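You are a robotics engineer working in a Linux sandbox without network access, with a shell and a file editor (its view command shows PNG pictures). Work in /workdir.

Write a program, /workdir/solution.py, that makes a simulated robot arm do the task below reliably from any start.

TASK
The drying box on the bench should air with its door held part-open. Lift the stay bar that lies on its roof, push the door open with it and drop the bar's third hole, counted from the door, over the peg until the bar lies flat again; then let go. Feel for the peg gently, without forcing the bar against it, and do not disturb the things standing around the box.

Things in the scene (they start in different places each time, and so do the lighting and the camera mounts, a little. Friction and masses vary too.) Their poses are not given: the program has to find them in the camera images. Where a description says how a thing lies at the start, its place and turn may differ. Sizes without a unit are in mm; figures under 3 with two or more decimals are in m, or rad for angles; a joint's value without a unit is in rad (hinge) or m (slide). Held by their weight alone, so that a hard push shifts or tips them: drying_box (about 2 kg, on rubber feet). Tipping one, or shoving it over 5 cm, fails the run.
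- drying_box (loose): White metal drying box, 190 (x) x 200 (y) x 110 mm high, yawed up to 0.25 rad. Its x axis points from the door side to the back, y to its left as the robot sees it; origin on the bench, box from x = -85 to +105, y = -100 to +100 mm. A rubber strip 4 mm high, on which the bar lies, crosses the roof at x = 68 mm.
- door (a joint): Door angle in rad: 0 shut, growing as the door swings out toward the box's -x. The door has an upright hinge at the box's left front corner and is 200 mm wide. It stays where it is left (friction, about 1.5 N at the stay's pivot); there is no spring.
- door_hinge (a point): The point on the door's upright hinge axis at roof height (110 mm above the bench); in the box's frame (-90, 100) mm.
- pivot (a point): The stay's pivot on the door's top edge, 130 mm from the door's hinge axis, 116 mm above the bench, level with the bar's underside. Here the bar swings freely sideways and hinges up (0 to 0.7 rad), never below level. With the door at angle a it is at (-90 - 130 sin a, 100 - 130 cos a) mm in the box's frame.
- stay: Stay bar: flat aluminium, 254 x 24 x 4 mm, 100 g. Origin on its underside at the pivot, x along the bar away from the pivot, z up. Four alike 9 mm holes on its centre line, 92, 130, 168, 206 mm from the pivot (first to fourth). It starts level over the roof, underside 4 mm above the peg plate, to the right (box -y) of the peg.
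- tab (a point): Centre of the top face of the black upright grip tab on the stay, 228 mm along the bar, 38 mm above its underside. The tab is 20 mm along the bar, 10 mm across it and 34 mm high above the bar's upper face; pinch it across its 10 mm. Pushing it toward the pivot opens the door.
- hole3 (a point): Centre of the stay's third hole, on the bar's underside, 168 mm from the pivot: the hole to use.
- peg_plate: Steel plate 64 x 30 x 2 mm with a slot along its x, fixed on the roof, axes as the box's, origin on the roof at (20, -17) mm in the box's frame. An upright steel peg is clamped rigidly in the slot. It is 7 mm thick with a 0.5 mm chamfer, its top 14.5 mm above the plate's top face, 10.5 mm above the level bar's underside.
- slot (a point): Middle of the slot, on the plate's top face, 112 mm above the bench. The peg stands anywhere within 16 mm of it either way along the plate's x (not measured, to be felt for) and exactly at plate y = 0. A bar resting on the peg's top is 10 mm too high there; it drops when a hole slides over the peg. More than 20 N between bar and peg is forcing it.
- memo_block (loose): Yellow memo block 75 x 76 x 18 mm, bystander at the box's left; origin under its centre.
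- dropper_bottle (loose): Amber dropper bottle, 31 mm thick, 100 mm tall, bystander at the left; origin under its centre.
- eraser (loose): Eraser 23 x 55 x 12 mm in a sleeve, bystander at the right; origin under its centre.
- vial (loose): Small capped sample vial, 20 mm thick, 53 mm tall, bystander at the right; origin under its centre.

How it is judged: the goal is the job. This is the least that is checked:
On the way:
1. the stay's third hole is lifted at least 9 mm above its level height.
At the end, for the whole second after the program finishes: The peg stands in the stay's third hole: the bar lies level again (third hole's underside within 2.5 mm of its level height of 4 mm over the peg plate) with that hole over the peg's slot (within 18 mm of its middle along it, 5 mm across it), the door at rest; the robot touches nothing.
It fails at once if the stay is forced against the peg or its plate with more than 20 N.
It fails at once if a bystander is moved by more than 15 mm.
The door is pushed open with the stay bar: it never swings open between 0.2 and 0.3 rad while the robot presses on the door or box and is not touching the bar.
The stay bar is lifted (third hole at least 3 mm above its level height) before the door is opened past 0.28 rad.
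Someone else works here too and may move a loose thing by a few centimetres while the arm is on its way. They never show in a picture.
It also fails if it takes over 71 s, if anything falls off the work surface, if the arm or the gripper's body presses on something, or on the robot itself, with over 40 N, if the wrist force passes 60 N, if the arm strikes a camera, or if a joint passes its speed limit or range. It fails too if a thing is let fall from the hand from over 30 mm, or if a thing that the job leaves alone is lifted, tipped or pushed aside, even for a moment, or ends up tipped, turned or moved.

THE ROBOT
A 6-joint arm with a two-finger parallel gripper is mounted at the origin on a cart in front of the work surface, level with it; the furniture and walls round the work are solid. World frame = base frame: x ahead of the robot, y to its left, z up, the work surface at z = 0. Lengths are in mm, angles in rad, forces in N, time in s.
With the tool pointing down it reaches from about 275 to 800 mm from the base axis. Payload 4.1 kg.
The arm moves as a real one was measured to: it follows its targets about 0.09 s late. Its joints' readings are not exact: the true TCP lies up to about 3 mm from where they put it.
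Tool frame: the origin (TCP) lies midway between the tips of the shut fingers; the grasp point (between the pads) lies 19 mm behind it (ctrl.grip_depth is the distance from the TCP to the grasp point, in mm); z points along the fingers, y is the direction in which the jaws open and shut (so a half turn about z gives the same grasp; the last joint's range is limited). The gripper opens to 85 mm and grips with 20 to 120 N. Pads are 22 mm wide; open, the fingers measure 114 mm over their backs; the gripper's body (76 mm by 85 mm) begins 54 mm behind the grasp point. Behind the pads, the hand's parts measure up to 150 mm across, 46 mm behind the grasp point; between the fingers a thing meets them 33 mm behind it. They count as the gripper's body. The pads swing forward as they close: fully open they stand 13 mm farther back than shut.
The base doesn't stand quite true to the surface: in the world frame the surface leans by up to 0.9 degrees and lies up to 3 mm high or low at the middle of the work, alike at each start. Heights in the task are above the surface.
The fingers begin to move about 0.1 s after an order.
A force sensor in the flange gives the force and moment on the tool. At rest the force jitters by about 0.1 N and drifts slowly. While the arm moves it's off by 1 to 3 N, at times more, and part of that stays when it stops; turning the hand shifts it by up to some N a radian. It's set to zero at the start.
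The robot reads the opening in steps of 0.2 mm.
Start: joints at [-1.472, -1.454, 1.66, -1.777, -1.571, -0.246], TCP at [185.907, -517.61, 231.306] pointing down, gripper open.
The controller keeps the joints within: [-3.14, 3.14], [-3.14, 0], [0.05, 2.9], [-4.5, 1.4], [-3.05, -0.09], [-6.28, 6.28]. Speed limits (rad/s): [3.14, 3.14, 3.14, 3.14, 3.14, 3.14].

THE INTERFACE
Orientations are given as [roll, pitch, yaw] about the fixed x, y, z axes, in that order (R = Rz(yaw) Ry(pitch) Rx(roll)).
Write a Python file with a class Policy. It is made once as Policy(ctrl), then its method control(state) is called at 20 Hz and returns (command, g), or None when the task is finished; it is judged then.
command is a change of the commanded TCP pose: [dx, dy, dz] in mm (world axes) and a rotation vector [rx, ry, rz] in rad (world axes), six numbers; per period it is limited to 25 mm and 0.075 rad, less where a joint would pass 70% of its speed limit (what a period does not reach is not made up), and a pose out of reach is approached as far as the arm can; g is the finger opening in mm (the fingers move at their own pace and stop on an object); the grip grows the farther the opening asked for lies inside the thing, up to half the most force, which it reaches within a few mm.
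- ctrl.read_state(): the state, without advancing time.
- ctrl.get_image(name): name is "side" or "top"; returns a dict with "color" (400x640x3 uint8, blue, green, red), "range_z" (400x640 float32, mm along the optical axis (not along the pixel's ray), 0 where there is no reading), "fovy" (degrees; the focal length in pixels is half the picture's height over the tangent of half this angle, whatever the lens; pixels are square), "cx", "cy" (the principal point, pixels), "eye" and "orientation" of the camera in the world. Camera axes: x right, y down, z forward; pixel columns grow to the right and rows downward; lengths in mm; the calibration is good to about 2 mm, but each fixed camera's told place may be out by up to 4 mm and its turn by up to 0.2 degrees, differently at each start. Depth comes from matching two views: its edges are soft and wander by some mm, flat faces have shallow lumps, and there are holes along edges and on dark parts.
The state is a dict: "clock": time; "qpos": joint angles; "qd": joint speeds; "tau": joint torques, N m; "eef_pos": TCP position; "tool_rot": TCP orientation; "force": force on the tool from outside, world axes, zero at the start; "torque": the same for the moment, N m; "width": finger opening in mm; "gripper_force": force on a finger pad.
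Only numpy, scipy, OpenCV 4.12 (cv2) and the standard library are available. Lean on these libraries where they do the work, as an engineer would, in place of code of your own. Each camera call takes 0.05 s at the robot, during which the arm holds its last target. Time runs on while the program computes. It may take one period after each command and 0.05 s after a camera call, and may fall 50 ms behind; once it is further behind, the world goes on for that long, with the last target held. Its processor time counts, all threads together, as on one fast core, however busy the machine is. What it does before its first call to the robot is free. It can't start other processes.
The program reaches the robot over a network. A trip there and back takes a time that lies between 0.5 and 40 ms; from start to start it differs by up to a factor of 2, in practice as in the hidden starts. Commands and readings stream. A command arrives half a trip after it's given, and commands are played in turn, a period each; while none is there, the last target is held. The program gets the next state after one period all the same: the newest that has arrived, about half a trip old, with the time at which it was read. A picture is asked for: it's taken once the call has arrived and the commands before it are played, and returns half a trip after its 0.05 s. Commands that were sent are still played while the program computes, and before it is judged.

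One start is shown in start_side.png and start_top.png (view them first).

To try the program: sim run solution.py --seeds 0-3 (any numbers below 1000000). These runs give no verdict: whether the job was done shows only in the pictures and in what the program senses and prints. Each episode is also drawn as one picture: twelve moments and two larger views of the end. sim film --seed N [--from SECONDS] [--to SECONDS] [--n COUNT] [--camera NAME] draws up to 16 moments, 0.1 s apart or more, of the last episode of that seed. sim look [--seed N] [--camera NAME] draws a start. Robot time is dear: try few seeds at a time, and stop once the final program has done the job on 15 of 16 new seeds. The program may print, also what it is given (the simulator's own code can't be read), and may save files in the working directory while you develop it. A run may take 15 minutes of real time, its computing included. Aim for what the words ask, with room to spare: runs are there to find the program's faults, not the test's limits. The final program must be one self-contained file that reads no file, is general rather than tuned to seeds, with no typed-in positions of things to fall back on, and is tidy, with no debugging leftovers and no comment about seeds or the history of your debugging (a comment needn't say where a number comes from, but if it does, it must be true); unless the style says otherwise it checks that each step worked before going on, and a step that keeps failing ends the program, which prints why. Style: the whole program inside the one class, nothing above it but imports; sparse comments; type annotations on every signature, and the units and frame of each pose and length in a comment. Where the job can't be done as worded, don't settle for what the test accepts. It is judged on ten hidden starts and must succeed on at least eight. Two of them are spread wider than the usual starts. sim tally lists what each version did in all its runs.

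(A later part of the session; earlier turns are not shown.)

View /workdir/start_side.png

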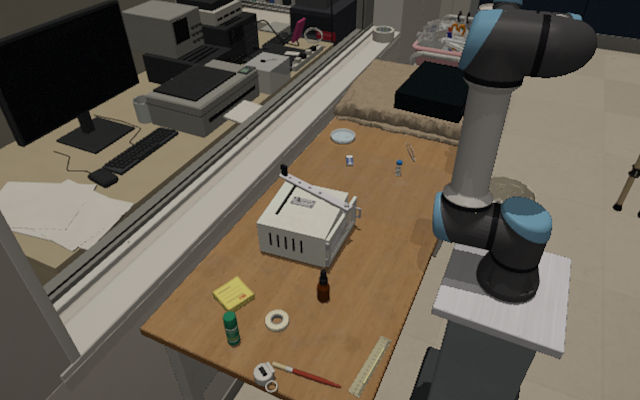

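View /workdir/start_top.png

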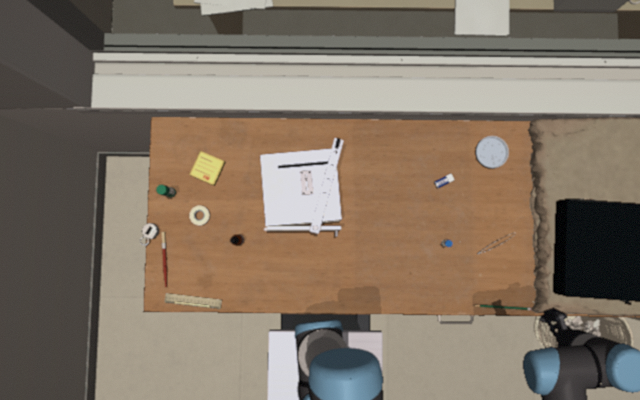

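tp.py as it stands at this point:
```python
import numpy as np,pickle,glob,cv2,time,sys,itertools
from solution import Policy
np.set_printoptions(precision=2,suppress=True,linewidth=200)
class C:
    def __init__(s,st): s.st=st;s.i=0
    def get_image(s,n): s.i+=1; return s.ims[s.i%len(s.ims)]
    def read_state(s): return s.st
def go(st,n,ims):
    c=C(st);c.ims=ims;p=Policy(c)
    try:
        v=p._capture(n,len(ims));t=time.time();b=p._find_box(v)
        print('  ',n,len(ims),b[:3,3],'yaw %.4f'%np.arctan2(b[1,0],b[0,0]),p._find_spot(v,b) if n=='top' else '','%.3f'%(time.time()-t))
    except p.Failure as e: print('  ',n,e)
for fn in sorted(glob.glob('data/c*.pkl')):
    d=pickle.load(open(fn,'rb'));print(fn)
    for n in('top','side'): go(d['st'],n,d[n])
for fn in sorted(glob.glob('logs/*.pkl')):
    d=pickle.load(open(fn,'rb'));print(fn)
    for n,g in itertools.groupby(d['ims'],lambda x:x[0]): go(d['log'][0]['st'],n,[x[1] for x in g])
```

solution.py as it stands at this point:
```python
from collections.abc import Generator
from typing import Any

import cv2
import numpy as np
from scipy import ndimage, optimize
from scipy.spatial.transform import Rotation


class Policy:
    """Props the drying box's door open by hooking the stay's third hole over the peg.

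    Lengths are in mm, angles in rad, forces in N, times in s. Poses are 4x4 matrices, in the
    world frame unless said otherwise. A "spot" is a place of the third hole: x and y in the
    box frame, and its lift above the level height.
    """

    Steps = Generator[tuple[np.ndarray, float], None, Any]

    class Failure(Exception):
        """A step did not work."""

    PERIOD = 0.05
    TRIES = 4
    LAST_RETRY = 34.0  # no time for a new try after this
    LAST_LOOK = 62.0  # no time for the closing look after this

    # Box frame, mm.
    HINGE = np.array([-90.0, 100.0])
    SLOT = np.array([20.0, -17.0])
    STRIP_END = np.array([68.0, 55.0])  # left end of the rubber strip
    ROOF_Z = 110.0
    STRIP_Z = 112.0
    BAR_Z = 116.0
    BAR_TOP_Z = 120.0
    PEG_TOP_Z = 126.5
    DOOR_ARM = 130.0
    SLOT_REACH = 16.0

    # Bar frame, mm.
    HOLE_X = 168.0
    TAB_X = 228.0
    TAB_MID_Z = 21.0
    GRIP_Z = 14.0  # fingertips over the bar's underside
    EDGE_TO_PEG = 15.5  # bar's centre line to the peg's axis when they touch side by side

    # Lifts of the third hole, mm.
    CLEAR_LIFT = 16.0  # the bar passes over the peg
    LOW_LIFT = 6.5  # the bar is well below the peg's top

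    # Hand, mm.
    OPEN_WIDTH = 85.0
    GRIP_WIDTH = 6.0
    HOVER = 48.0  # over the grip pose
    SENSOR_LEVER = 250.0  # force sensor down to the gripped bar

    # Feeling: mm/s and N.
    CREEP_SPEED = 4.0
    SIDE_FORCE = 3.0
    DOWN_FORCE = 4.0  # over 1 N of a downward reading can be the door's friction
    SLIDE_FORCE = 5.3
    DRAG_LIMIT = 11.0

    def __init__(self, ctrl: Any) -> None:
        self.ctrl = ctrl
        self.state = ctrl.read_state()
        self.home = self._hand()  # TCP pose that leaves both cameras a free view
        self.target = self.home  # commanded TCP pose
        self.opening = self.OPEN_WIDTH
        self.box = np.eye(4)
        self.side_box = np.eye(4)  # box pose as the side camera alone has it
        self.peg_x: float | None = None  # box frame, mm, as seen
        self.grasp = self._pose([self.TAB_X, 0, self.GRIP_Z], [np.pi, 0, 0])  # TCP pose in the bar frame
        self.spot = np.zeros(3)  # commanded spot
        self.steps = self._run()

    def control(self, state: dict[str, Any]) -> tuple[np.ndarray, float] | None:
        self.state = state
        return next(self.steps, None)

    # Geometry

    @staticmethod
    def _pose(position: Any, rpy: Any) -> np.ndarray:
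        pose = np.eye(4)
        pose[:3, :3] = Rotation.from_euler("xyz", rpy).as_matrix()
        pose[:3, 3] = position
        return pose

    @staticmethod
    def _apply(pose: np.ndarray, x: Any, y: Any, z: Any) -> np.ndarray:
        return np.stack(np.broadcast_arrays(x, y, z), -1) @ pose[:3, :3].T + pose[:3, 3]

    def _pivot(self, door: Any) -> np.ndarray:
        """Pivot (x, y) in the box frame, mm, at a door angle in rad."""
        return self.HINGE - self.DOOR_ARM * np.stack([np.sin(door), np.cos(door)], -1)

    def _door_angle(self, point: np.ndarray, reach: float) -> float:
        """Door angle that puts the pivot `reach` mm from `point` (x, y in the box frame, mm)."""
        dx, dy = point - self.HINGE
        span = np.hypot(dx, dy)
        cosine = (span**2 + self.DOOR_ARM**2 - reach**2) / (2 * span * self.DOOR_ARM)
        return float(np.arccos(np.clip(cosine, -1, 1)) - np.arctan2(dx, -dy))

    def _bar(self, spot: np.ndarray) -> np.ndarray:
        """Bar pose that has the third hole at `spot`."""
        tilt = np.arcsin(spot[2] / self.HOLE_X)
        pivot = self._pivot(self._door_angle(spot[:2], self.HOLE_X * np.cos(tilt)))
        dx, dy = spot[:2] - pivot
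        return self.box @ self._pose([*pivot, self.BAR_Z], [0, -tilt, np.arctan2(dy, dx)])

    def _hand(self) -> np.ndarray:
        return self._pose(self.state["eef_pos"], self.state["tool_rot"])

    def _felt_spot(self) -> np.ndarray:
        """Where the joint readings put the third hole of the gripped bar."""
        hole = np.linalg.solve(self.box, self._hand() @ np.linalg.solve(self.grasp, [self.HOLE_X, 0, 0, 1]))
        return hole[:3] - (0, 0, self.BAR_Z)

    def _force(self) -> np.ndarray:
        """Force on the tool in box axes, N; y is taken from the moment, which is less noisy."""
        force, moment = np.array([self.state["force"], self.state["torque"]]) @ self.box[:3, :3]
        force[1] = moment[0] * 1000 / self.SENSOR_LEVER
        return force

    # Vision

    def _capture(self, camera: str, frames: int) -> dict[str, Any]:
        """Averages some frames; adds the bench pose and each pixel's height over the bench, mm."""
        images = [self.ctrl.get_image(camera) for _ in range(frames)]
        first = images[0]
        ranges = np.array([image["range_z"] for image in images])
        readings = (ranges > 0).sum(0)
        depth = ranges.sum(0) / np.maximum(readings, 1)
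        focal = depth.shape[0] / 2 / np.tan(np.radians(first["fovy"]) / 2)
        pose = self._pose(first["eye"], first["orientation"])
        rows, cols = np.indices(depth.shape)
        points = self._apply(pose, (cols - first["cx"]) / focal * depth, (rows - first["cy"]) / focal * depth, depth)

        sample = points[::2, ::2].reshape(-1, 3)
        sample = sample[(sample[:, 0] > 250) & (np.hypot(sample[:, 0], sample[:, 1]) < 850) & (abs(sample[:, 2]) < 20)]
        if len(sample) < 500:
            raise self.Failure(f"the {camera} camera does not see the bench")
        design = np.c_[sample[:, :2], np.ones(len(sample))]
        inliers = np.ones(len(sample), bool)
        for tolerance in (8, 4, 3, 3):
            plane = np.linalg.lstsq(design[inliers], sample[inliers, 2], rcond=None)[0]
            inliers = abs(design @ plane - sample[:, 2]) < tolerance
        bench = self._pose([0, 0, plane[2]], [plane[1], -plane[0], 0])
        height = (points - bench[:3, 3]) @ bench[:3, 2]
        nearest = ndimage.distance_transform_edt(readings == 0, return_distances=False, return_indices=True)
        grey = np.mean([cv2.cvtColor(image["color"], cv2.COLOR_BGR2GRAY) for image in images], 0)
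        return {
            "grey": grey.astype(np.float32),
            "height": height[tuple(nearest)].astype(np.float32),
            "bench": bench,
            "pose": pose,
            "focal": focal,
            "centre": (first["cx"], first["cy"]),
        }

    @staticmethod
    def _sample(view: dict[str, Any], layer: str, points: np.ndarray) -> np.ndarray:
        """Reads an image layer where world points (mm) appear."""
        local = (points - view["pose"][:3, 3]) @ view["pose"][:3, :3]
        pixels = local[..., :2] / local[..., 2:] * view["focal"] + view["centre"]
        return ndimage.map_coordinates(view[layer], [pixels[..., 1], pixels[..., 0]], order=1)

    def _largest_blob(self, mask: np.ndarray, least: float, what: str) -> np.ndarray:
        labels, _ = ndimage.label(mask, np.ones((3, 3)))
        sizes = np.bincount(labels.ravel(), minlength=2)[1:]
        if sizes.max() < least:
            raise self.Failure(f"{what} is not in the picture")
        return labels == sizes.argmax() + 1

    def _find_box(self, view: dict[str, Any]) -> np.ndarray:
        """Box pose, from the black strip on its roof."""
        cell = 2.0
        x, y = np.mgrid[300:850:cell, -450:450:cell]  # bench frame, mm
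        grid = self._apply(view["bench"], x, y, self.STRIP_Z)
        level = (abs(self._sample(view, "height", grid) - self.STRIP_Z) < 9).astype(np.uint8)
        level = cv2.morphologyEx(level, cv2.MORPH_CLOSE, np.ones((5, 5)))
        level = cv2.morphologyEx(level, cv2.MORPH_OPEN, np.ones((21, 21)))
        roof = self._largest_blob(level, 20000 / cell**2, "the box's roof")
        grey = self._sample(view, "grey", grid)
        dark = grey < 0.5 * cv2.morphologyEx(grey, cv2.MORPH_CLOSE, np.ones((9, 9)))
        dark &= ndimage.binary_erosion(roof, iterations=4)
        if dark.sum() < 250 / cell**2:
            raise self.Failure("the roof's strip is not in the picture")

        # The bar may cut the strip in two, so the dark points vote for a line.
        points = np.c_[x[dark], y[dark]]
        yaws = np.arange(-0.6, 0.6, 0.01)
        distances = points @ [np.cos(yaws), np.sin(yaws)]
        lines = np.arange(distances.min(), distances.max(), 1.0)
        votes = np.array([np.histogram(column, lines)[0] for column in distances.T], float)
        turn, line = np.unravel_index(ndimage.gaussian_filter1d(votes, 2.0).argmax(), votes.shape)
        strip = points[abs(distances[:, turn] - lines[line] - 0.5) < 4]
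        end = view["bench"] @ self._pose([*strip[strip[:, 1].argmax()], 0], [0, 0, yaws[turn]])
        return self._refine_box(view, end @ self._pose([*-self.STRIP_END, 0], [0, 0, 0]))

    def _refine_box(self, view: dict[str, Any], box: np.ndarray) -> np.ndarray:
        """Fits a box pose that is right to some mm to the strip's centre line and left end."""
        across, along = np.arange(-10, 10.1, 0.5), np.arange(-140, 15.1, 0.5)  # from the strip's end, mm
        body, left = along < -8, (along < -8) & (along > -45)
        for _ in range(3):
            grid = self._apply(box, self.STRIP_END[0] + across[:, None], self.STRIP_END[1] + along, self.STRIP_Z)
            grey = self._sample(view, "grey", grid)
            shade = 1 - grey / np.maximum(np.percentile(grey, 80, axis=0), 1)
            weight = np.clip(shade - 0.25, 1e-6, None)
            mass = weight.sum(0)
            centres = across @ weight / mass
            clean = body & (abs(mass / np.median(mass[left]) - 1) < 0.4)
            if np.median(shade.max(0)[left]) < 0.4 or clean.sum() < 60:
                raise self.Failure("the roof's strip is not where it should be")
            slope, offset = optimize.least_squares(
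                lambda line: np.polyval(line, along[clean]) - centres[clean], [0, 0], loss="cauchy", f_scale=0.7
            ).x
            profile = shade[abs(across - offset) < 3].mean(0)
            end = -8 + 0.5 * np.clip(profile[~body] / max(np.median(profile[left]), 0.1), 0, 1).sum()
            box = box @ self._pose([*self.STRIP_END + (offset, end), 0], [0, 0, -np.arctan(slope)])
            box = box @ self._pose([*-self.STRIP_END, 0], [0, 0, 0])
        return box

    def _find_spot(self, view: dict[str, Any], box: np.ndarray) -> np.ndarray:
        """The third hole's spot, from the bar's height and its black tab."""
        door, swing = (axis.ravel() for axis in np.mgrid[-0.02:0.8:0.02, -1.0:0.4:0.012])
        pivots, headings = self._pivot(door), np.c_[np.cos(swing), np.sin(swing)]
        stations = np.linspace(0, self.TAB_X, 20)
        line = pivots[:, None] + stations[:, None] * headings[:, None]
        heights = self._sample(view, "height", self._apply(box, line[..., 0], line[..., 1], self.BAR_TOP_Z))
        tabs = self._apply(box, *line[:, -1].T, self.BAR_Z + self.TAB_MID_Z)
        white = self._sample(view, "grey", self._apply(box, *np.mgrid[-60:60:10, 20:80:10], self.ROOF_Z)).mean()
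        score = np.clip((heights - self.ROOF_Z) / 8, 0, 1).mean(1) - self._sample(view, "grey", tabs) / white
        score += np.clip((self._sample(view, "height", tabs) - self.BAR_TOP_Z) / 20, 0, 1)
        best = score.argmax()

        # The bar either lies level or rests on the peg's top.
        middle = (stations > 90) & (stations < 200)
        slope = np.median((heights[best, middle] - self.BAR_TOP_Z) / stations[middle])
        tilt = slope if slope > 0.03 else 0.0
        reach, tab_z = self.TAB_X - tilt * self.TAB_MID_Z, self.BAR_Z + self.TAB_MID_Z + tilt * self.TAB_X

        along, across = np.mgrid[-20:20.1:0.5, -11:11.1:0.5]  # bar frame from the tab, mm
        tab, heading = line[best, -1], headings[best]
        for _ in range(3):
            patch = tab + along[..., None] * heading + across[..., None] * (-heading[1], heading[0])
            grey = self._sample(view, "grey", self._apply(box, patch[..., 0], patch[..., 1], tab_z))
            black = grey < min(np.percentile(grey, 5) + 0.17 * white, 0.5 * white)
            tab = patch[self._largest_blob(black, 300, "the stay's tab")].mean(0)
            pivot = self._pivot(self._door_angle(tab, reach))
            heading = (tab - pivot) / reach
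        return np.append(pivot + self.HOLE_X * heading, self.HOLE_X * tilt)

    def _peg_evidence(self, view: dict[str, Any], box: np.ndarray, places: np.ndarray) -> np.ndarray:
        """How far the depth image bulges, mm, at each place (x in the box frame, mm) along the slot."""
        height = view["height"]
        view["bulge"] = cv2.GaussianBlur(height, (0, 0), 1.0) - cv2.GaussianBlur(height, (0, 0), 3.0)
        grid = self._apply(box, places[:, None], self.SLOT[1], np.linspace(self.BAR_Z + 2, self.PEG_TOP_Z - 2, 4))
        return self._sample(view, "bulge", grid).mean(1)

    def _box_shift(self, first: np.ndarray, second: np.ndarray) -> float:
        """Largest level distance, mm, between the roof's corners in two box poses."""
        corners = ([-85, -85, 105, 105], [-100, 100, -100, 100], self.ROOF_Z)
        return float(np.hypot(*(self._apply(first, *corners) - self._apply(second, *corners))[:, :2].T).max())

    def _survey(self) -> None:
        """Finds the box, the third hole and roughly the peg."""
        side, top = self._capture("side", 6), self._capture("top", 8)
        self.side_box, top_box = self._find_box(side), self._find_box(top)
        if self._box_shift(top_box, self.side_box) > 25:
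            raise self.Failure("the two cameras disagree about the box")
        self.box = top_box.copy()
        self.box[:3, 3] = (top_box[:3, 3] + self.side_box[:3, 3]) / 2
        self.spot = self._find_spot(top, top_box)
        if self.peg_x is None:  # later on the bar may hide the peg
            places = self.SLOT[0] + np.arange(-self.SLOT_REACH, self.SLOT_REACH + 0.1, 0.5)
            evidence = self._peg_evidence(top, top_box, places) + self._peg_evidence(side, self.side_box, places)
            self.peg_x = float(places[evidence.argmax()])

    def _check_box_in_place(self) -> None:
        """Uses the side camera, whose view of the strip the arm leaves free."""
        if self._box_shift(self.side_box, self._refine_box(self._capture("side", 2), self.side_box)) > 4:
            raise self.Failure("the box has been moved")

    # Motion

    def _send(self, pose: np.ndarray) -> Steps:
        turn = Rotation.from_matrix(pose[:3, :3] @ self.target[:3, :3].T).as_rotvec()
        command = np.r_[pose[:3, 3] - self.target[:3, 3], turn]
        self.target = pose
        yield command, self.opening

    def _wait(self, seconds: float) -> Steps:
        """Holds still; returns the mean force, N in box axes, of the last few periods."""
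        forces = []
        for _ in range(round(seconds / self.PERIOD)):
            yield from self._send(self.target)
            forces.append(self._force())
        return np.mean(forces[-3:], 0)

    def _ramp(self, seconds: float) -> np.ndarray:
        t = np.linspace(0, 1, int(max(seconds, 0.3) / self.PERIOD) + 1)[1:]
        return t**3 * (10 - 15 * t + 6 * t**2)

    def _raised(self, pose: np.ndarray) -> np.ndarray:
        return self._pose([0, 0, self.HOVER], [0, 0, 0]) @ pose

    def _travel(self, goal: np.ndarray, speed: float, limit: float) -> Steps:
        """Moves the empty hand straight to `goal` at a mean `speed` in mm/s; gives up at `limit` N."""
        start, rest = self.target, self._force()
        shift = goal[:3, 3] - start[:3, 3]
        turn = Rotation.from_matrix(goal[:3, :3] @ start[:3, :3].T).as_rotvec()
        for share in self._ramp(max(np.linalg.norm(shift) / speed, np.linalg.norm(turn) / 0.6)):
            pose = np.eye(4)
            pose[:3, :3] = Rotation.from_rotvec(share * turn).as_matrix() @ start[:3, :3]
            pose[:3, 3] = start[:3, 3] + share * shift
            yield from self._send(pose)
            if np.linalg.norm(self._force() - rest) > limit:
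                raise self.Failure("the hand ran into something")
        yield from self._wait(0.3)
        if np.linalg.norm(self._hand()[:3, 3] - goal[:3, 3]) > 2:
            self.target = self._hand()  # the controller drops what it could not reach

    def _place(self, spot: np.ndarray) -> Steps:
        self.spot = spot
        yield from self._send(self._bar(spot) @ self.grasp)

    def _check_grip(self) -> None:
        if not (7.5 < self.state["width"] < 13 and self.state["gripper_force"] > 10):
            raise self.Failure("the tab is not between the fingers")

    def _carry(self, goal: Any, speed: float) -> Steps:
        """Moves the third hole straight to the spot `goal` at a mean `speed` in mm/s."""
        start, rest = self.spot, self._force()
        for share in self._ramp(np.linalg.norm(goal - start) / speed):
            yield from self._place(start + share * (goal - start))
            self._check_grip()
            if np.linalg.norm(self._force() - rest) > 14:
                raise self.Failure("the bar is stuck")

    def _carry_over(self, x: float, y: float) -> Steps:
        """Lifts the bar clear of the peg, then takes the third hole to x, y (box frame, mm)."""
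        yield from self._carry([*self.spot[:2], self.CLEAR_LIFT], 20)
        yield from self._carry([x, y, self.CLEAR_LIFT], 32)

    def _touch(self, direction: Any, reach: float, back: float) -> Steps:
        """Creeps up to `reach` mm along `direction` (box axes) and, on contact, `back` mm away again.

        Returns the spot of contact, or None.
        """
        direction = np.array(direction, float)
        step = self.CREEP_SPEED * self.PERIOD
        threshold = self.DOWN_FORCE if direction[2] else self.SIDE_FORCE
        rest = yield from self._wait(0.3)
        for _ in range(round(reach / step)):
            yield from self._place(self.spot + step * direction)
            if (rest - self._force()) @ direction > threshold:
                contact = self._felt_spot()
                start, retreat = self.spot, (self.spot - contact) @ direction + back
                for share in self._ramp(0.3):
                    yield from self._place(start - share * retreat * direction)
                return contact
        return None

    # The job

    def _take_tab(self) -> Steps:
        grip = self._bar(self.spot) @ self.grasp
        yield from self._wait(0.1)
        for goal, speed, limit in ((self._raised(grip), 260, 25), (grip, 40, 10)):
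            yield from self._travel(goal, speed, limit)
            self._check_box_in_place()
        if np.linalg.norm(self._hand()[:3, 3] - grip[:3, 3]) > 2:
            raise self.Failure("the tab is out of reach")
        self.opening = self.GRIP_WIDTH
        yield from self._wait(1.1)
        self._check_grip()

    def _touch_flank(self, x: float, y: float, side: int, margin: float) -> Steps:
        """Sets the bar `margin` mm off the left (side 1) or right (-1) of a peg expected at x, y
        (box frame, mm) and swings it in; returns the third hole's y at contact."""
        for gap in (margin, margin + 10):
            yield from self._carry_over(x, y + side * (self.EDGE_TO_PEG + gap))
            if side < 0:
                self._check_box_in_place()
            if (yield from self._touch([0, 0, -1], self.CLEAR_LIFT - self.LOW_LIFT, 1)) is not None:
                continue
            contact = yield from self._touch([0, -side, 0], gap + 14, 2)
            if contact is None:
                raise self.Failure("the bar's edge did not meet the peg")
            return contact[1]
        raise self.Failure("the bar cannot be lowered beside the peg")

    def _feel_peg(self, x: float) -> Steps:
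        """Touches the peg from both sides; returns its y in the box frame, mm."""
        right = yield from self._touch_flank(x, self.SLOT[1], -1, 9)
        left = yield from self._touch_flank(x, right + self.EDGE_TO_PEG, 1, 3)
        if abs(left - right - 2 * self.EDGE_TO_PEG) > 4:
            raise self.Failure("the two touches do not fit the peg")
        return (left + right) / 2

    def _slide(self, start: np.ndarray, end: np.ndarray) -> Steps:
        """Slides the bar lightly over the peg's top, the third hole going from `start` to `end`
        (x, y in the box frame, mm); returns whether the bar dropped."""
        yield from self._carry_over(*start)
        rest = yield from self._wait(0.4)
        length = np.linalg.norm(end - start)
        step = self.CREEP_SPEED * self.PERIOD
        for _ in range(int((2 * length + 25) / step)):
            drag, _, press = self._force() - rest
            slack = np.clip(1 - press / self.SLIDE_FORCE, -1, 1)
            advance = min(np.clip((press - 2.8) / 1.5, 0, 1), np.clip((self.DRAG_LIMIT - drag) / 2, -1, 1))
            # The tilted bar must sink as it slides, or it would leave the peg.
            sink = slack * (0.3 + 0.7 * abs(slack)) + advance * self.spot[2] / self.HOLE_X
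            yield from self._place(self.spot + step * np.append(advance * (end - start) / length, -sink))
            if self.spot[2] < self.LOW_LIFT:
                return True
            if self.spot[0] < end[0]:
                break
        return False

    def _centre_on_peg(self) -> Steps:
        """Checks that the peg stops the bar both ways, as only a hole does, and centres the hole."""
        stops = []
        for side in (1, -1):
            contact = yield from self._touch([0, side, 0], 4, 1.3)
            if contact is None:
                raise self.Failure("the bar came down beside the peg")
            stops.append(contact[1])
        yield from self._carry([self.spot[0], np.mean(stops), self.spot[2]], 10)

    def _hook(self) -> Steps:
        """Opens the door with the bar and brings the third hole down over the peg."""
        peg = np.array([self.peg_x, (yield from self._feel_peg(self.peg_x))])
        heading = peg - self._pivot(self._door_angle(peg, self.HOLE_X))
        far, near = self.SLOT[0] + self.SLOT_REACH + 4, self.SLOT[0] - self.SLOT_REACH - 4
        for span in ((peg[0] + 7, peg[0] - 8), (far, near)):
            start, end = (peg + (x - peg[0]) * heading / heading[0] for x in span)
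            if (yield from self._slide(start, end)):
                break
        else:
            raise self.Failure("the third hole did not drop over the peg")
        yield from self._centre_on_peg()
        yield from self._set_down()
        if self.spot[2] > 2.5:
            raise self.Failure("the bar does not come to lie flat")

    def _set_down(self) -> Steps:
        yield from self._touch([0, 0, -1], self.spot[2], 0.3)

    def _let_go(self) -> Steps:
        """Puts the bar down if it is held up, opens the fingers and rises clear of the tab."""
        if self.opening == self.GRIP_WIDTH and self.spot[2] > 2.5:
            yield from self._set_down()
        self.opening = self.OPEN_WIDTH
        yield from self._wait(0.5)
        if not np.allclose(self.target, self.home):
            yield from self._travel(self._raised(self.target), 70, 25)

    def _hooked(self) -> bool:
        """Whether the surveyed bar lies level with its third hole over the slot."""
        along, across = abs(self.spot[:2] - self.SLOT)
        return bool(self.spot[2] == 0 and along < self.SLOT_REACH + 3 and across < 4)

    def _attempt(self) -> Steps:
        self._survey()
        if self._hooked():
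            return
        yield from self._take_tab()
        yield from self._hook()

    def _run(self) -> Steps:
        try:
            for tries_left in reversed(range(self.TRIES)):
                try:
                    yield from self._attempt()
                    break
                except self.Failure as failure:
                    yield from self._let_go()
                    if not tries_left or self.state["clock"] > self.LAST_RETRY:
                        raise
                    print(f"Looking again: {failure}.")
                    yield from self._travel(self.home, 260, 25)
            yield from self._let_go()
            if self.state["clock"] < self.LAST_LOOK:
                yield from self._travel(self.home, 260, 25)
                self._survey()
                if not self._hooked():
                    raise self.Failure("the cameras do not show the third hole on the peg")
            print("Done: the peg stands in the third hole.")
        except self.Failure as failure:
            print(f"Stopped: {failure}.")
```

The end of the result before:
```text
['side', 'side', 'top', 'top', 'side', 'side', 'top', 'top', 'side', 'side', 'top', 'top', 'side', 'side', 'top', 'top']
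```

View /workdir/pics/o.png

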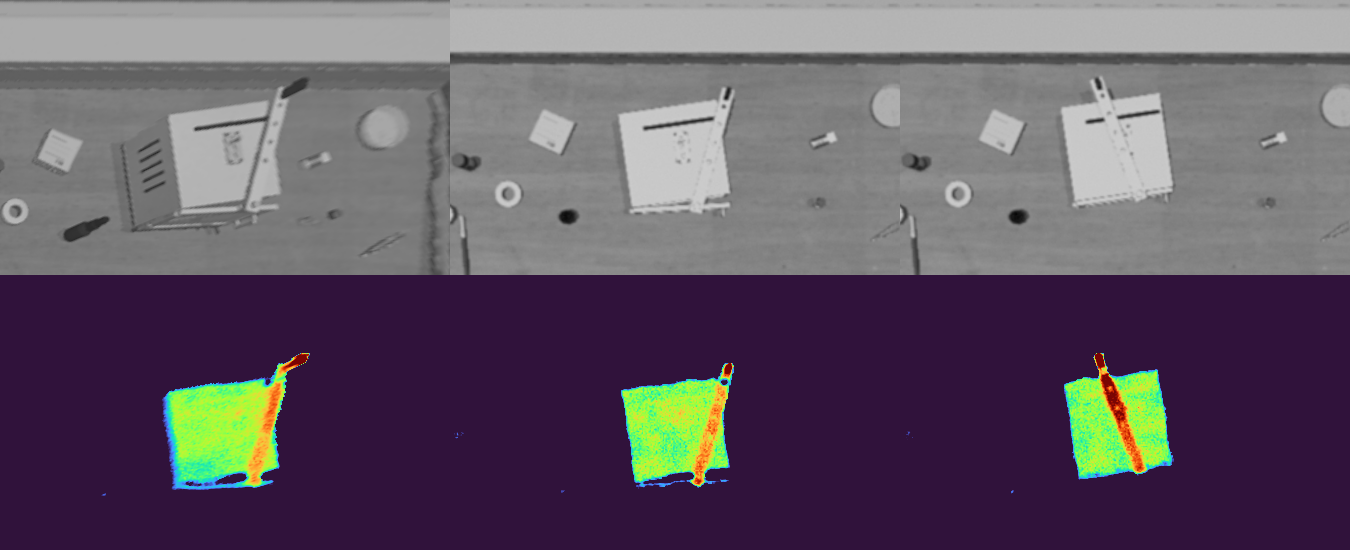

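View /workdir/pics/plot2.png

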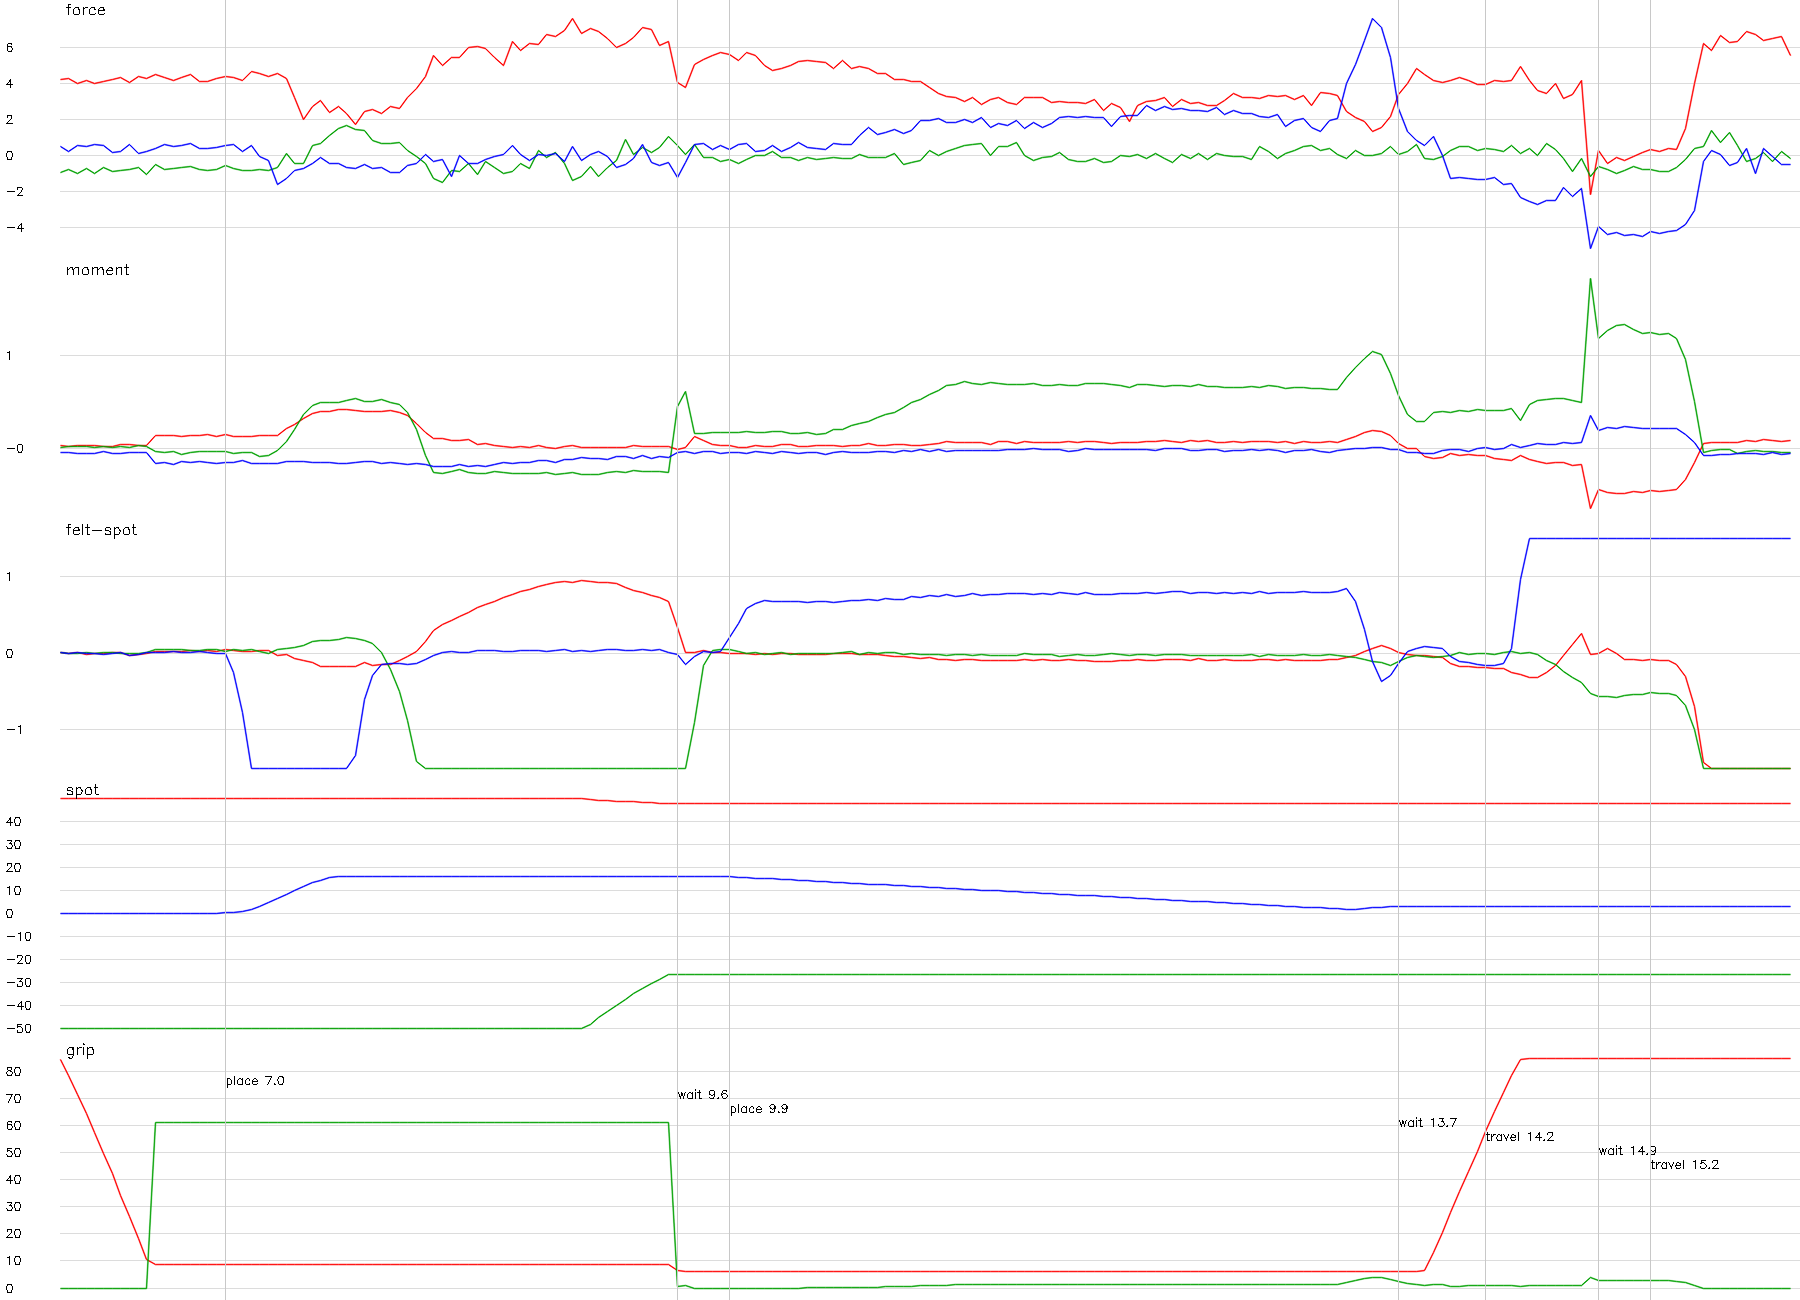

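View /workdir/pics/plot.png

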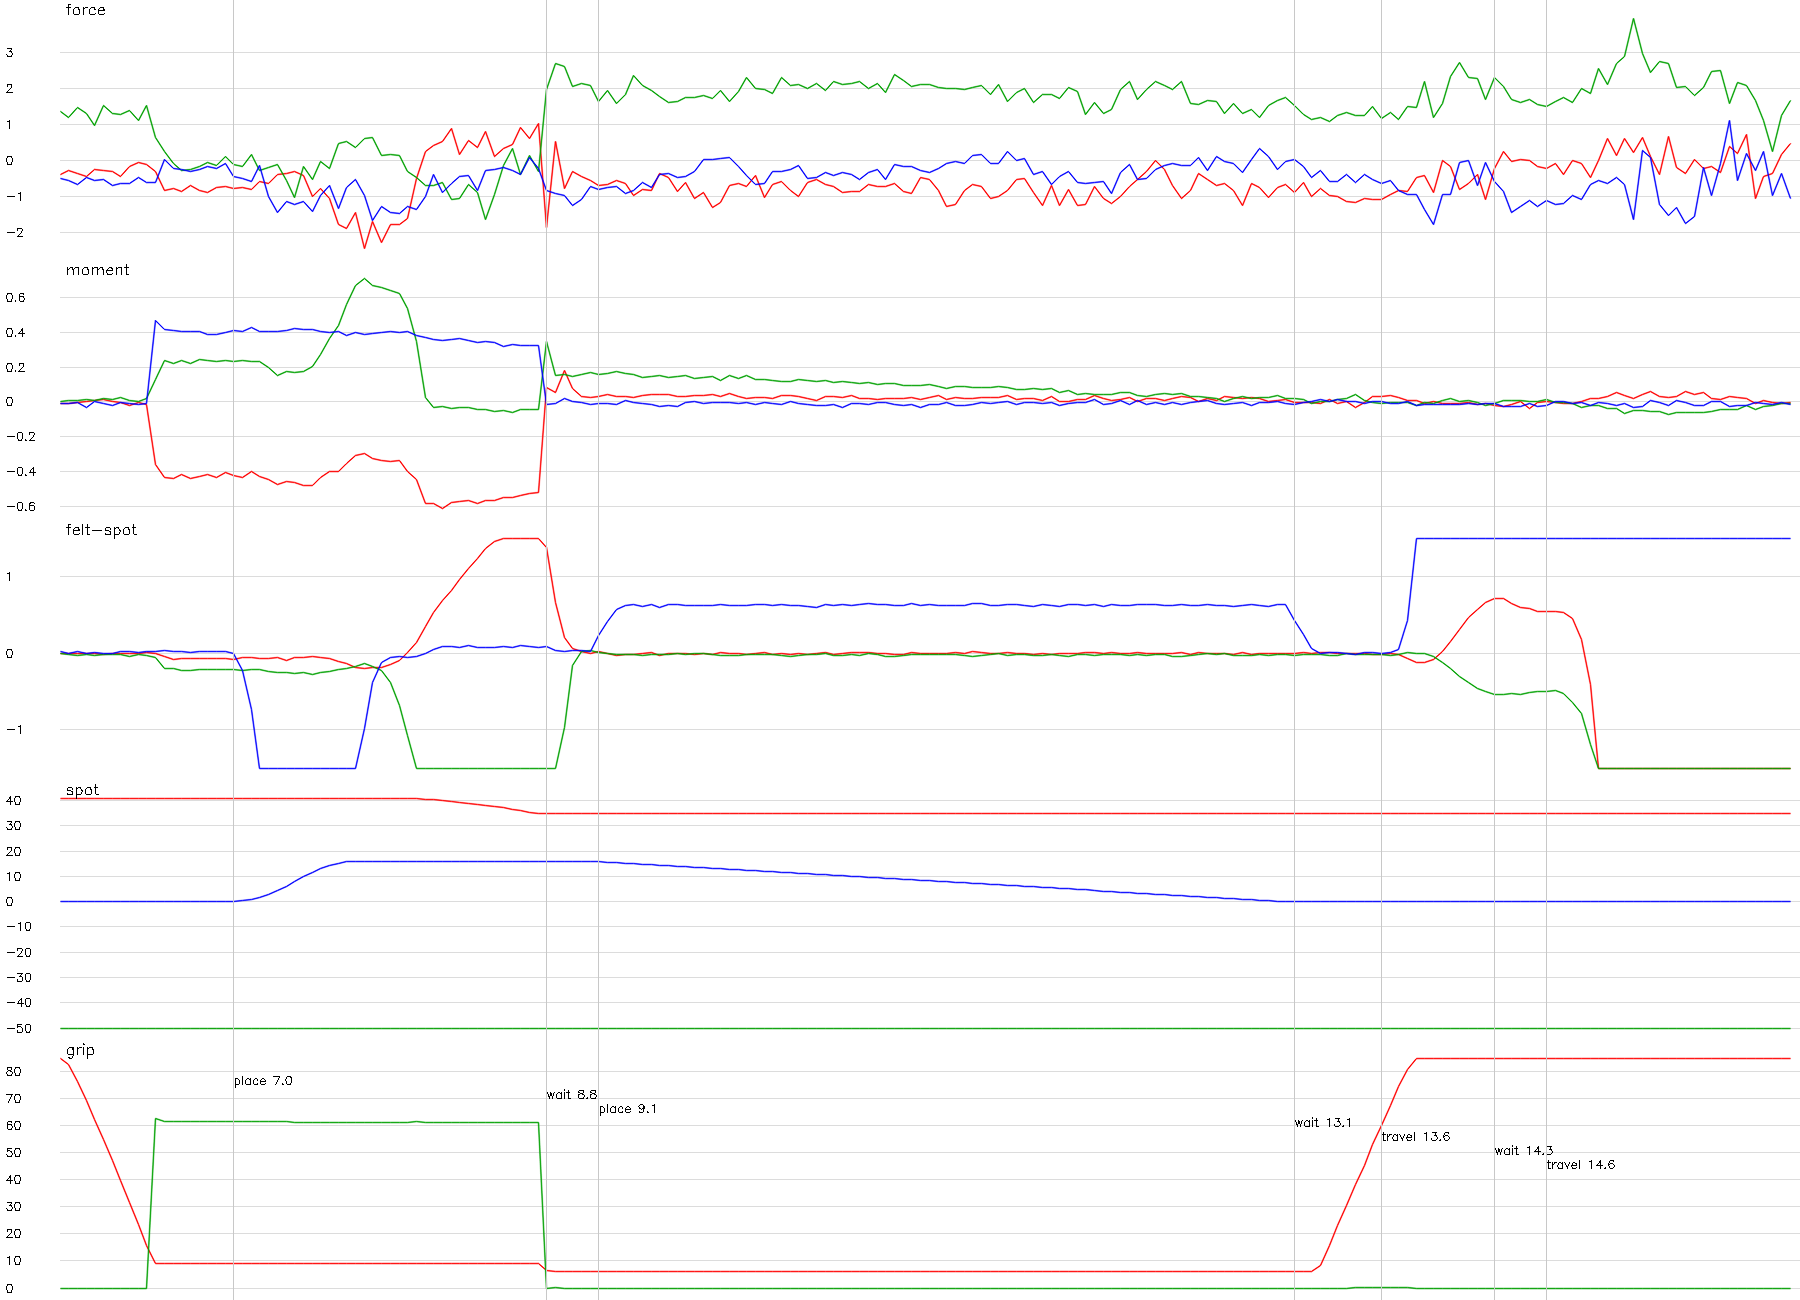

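```bash
cd /workdir; python3 - <<'E'
import pickle,numpy as np
np.set_printoptions(precision=1,suppress=True)
for f,t,b,yaw in (('14263_5',8.5,[601.6,5.4,.7],-.204),('14295_20',2.8,[553,-1,1.6],.042),('14663_-0',9.5,[533.5,-.4,3.5],.14),('14738_49',8.8,[559.4,59.7,-4.4],.14)):
    L=pickle.load(open(f'logs/{f}.pkl','rb'))['log']
    for dt in (-.1,0,.1):
        l=min(L,key=lambda l:abs(l['st']['clock']-t-dt)); d=l['st']['eef_pos']-b
        c,s=np.cos(yaw),np.sin(yaw)
        print(f,'%.2f'%l['st']['clock'],np.array([c*d[0]+s*d[1],-s*d[0]+c*d[1],d[2]]),'3d %.0f'%np.linalg.norm(d),'2d %.0f'%np.linalg.norm(d[:2]),'mid %.0f'%np.linalg.norm(d-[10,0,55]),l['st']['width'])
E
```

```text
14263_5 8.38 [  84.8 -105.7  154.7] 3d 206 2d 136 mid 165 8.84
14263_5 8.48 [ 84.7 -97.9 154.7] 3d 202 2d 130 mid 160 8.84
14263_5 8.58 [ 84.6 -90.  154.7] 3d 198 2d 124 mid 155 7.140000000000001
14295_20 2.68 [ -65.7 -252.3  197.8] 3d 327 2d 261 mid 299 44.03
14295_20 2.78 [ -30.3 -224.9  194.3] 3d 299 2d 227 mid 267 44.03
14295_20 2.88 [   2.1 -199.7  191. ] 3d 276 2d 200 mid 241 44.03
14663_-0 9.41 [105.5 -41.  153.1] 3d 190 2d 113 mid 143 8.67
14663_-0 9.51 [105.2 -34.5 153.1] 3d 189 2d 111 mid 141 8.67
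14663_-0 9.61 [104.6 -28.9 152.8] 3d 187 2d 108 mid 139 5.95
14738_49 8.68 [ 91.4 -92.5 153.8] 3d 201 2d 130 mid 157 9.01
14738_49 8.78 [ 90.8 -85.5 153.7] 3d 198 2d 125 mid 153 9.01
14738_49 8.88 [ 90.1 -77.7 153.6] 3d 194 2d 119 mid 148 5.95
```

```bash
cd /workdir; python3 - <<'E'
s=open('solution.py').read()
def rep(a,b):
    global s
    assert s.count(a)==1,(a,s.count(a)); s=s.replace(a,b)
rep('''level = (abs(self._sample(view, "height", grid) - self.STRIP_Z) < 9).astype(np.uint8)''','''level = cv2.inRange(self._sample(view, "height", grid), self.ROOF_Z - 7, self.ROOF_Z + 30)''')
rep("(along > -45)","(along > -33)")
rep('''        tilt = slope if slope > 0.03 else 0.0
''','''        peg_tilt = (self.PEG_TOP_Z - self.BAR_Z) / np.linalg.norm((self.peg_x, self.SLOT[1]) - pivots[best])
        tilt = peg_tilt if slope > 0.45 * peg_tilt else 0.0
''')
rep('''        self.spot = self._find_spot(top, top_box)
''','')
rep('''            self.peg_x = float(places[evidence.argmax()])
''','''            self.peg_x = float(places[evidence.argmax()])
        self.spot = self._find_spot(top, top_box)
''')
rep('''        yield from self._send(self._bar(spot) @ self.grasp)

    def _check_grip(self) -> None:
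        if not (7.5 < self.state["width"] < 13 and self.state["gripper_force"] > 10):
            raise self.Failure("the tab is not between the fingers")
''','''        yield from self._send(self._bar(spot) @ self.grasp)
        self._check_grip()

    def _check_grip(self) -> None:
        if not (7.5 < self.state["width"] < 13 and self.state["gripper_force"] > 10):
            raise self.Failure("the tab is not between the fingers")
''')
rep('''(goal - start))
            self._check_grip()
''','''(goal - start))
''')
rep('''        """Puts the bar down if it is held up, opens the fingers and rises clear of the tab."""
        if self.opening == self.GRIP_WIDTH and self.spot[2] > 2.5:
            yield from self._set_down()
        self.opening = self.OPEN_WIDTH
        yield from self._wait(0.5)
        if not np.allclose(self.target, self.home):
            yield from self._travel(self._raised(self.target), 70, 25)
''','''        """Puts the bar down if it is held up, and rises clear of the tab."""
        if self.opening == self.GRIP_WIDTH:
            if self.spot[2] > 2.5:
                with suppress(self.Failure):
                    self._check_grip()
                    yield from self._set_down()
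            self.opening = self.RELEASE_WIDTH
        yield from self._wait(0.4)
        if not np.allclose(self.target, self.home):
            yield from self._travel(self._raised(self.target), 70, 25)
        self.opening = self.OPEN_WIDTH
''')
rep("    GRIP_WIDTH = 6.0\n","    GRIP_WIDTH = 6.0\n    RELEASE_WIDTH = 18.0  # wider fingers could sweep a tab that has slipped out beside them\n")
rep("from typing import Any","from contextlib import suppress\nfrom typing import Any")
rep("self.EDGE_TO_PEG, 1, 3)","self.EDGE_TO_PEG, 1, 4.5)")
rep("self.EDGE_TO_PEG) > 4:","self.EDGE_TO_PEG) > 7:")
rep("LAST_RETRY = 34.0","LAST_RETRY = 35.0")
open('solution.py','w').write(s)
E
sed -i 's/p=Policy(c)$/p=Policy(c);p.peg_x=25./' tp.py; python3 tp.py | tail -48
mk(){ cat solution.py wrap.txt; }
(mk; cat <<'E'
    def _hook(s):
        s.peg_x += 22 if s.peg_x<20 else -22
        print('FAULT peg_x',s.peg_x)
        yield from super()._hook()
E
) > fa.py
(mk; cat <<'E'
    n=0
    def _slide(s,a,b):
        s.n+=1
        if s.n==1:
            yield from s._carry_over(*a); raise s.Failure('FAULT left on peg top')
        return (yield from super()._slide(a,b))
E
) > fb.py
mk > dev.py; sim run fa.py --seeds 7; sim run fb.py --seeds 5; sim run dev.py --seeds 8
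```

```text
   side 10 [546.26 162.38  -0.39] yaw 0.2234  0.024
logs/14263_5.pkl
   side 6 [602.06   9.28  -1.12] yaw -0.2019  0.023
   top 8 [601.25   1.51   2.44] yaw -0.2047 [  36.12 -113.4     0.  ] 0.033
   side 4 [601.96   9.38  -0.96] yaw -0.2018  0.024
logs/14295_20.pkl
   side 6 [552.98   0.31   3.12] yaw 0.0405  0.024
   top 8 [553.17  -2.39   0.03] yaw 0.0428 [ 53.65 -95.78   0.  ] 0.032
   side 8 [540.37  21.11   2.78] yaw 0.0376  0.023
   top 8 [540.59  18.95  -0.35] yaw 0.0416 [ 53.73 -95.6    0.  ] 0.032
   side 4 [540.32  20.86   2.83] yaw 0.0408  0.023
logs/14308_100.pkl
   side 6 [577.98 101.65  -0.02] yaw -0.2071  0.027
   top 8 [576.22  97.61  -3.12] yaw -0.2130 [ 58.64 -81.57   0.  ] 0.037
   side 4 [577.94 101.67   0.02] yaw -0.2068  0.025
   top 3 [576.11  97.71  -2.99] yaw -0.2135 [ 24.25 -17.05   0.  ] 0.036
logs/14487_-79.pkl
   side 6 [586.75 -77.1    3.38] yaw -0.1080  0.024
   top 8 [586.89 -80.27   0.09] yaw -0.1091 [ 52.69 -96.22   0.  ] 0.033
   side 12 [586.86 -77.16   3.33] yaw -0.1083  0.024
   top 8 [586.89 -80.26   0.08] yaw -0.1090 [  6.43 -16.75   0.  ] 0.034
logs/14489_78.pkl
   side 6 [532.53  80.59   0.16] yaw -0.0713  0.022
   top 8 [532.2   76.04   2.4 ] yaw -0.0613 [ 48.1  -93.02   0.  ] 0.034
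   side 12 [532.57  80.59   0.18] yaw -0.0710  0.023
   top 8 [532.17  76.09   2.44] yaw -0.0614 [ 36.96 -17.02   0.  ] 0.033
logs/14605_58.pkl
   side 2 [559.29  59.31  -0.29] yaw -0.1375  0.023
   top 2 [559.71  57.03   3.15] yaw -0.1354 [  26.07 -121.48    0.  ] 0.033
   side 2 [559.17  59.46  -0.13] yaw -0.1381  0.024
   top 2 [559.74  57.15   3.24] yaw -0.1359 [39.68  4.49  0.  ] 0.033
   side 2 [559.48  59.67  -0.23] yaw -0.1410  0.023
logs/14663_-0.pkl
   side 2 [532.96  -1.26   4.51] yaw 0.1418  0.024
   top 2 [534.02   0.39   2.62] yaw 0.1437 [ 53.16 -95.66   0.  ] 0.031
   side 2 [532.98  -1.31   4.48] yaw 0.1420  0.024
   top 2 [547.16  14.83   2.46] yaw 0.1471 [73.4   6.5  14.59] 0.033
   side 2 [545.92  13.19   4.67] yaw 0.1491  0.024
   top 2 [547.14  14.86   2.54] yaw 0.1471 [73.47  6.48 14.59] 0.034
   side 2 [545.98  13.1    4.58] yaw 0.1491  0.024
   top 2 [547.15  14.85   2.65] yaw 0.1470 [73.5   6.54 14.59] 0.032
logs/14738_49.pkl
   side 2 [558.48  60.82  -9.7 ] yaw 0.1433  0.023
   top 2 [560.35  58.47   1.03] yaw 0.1367 [ 40.94 -92.75   0.  ] 0.032
   side 2 [558.49  60.53  -9.53] yaw 0.1484  0.024
   top 2 [541.28  47.69   0.95] yaw 0.1388 [ 28.   -89.74   0.  ] 0.032
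   side 2 [539.46  50.    -9.85] yaw 0.1459  0.025
   top 2 [541.34  47.77   0.91] yaw 0.1382 [ 28.6  -16.84   0.  ] 0.035
seed 7: ran (48.05 s, 0.12 s of it while the program computed)
  peaks (forces smoothed over 0.04 s; joint_speed as a share of its limit): {'wrist_N': 5.9, 'joint_speed': 0.34}
  printed:
    shift 2.8 survey [559.5   58.15   1.45] yaw -0.14 [  26.09 -121.48    0.  ] 17.0 cams 2.3
    shift 0.1 shift 0.1 FAULT peg_x 39.0
    shift 1.0 touch [0, 0, -1] None t=13.0
    touch [0, 1, 0] [ 39.11 -33.57   6.43] t=15.8
    touch [0, 0, -1] None t=20.1
    touch [0, -1, 0] [38.94  1.21  6.39] t=21.0
    slide (array([ 46.  , -15.85]), array([ 31.  , -16.56])) False [ 30.95 -16.56  11.79] t=27.2
    slide (array([ 40.  , -16.13]), array([  0.  , -18.01])) True [ 13.99 -17.36   6.38] t=36.8
    touch [0, 1, 0] [ 13.9  -16.64   6.31] t=37.8
    touch [0, -1, 0] [ 13.75 -19.37   6.26] t=38.9
    touch [0, 0, -1] None t=41.0
    shift 2.3 survey [559.42  57.53   1.42] yaw -0.14 [ 13.94 -16.38   0.  ] 39.0 cams 1.8
    Done: the peg stands in the third hole.
    logs/14865_58.pkl box [559.42  57.53   1.42]
seed 7 drawn, picture: /workdir/pics/film_19_7.png
1 run
seed 5: ran (64.91 s, 0.17 s of it while the program computed)
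  peaks (forces smoothed over 0.04 s; joint_speed as a share of its limit): {'wrist_N': 6.75, 'joint_speed': 0.31}
  printed:
    shift 3.2 survey [586.82 -78.69   1.74] yaw -0.11 [ 52.69 -96.22   0.  ] 6.0 cams 3.2
    shift 0.2 shift 0.3 shift 0.5 touch [0, 0, -1] None t=12.4
    touch [0, 1, 0] [  6.06 -32.56   6.44] t=15.4
    touch [0, 0, -1] None t=19.7
    touch [0, -1, 0] [ 6.01 -2.98  6.38] t=21.8
    touch [0, 0, -1] [ 12.99 -18.32  11.54] t=24.6
    Looking again: FAULT left on peg top.
    shift 3.1 survey [586.86 -78.68   1.65] yaw -0.11 [ 12.79 -16.95  10.68] 6.0 cams 3.2
    shift 0.5 shift 0.7 shift 0.4 touch [0, 0, -1] None t=39.2
    touch [0, 1, 0] [  6.07 -32.54   6.47] t=42.2
    touch [0, 0, -1] None t=46.5
    touch [0, -1, 0] [ 6.   -2.94  6.39] t=48.7
    touch [0, 1, 0] [  6.39 -16.48   6.36] t=55.3
    touch [0, -1, 0] [  6.28 -19.     6.26] t=56.3
    touch [0, 0, -1] None t=58.5
    shift 3.3 survey [586.83 -78.6    1.77] yaw -0.11 [  6.55 -16.71   0.  ] 6.0 cams 3.3
    Done: the peg stands in the third hole.
    logs/14938_-79.pkl box [586.83 -78.6    1.77]
seed 5 drawn, picture: /workdir/pics/film_20_5.png
1 run
seed 8: ran (51.51 s, 0.2 s of it while the program computed)
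  peaks (forces smoothed over 0.04 s; joint_speed as a share of its limit): {'wrist_N': 5.42, 'joint_speed': 0.34}; upsets: ['drying_box was moved 16 mm at 9.2 s']
  printed:
    shift 1.9 survey [533.52  -0.44   3.48] yaw 0.14 [ 53.14 -95.65   0.  ] 33.0 cams 2.0
    shift 0.1 shift 0.1 Looking again: the tab is not between the fingers.
    shift 1.8 survey [542.58  12.46   3.48] yaw 0.14 [ 40.7  -41.33   0.  ] 33.0 cams 2.0
    shift 0.4 shift 0.3 shift 0.6 touch [0, 0, -1] None t=24.5
    touch [0, 1, 0] [ 33.13 -30.03   6.46] t=28.1
    touch [0, 0, -1] None t=32.4
    touch [0, -1, 0] [33.08 -0.51  6.37] t=34.7
    slide (array([ 40.  , -14.99]), array([ 25.  , -15.59])) True [ 33.67 -15.24   6.43] t=40.2
    touch [0, 1, 0] [ 33.6  -14.     6.41] t=41.3
    touch [0, -1, 0] [ 33.53 -16.71   6.28] t=42.4
    touch [0, 0, -1] None t=44.5
    shift 1.7 survey [542.55  12.48   3.52] yaw 0.14 [ 33.14 -16.71   0.  ] 33.0 cams 2.0
    Done: the peg stands in the third hole.
    logs/15001_12.pkl box [542.55  12.48   3.52]
seed 8 drawn, picture: /workdir/pics/film_21_8.png
1 run
```

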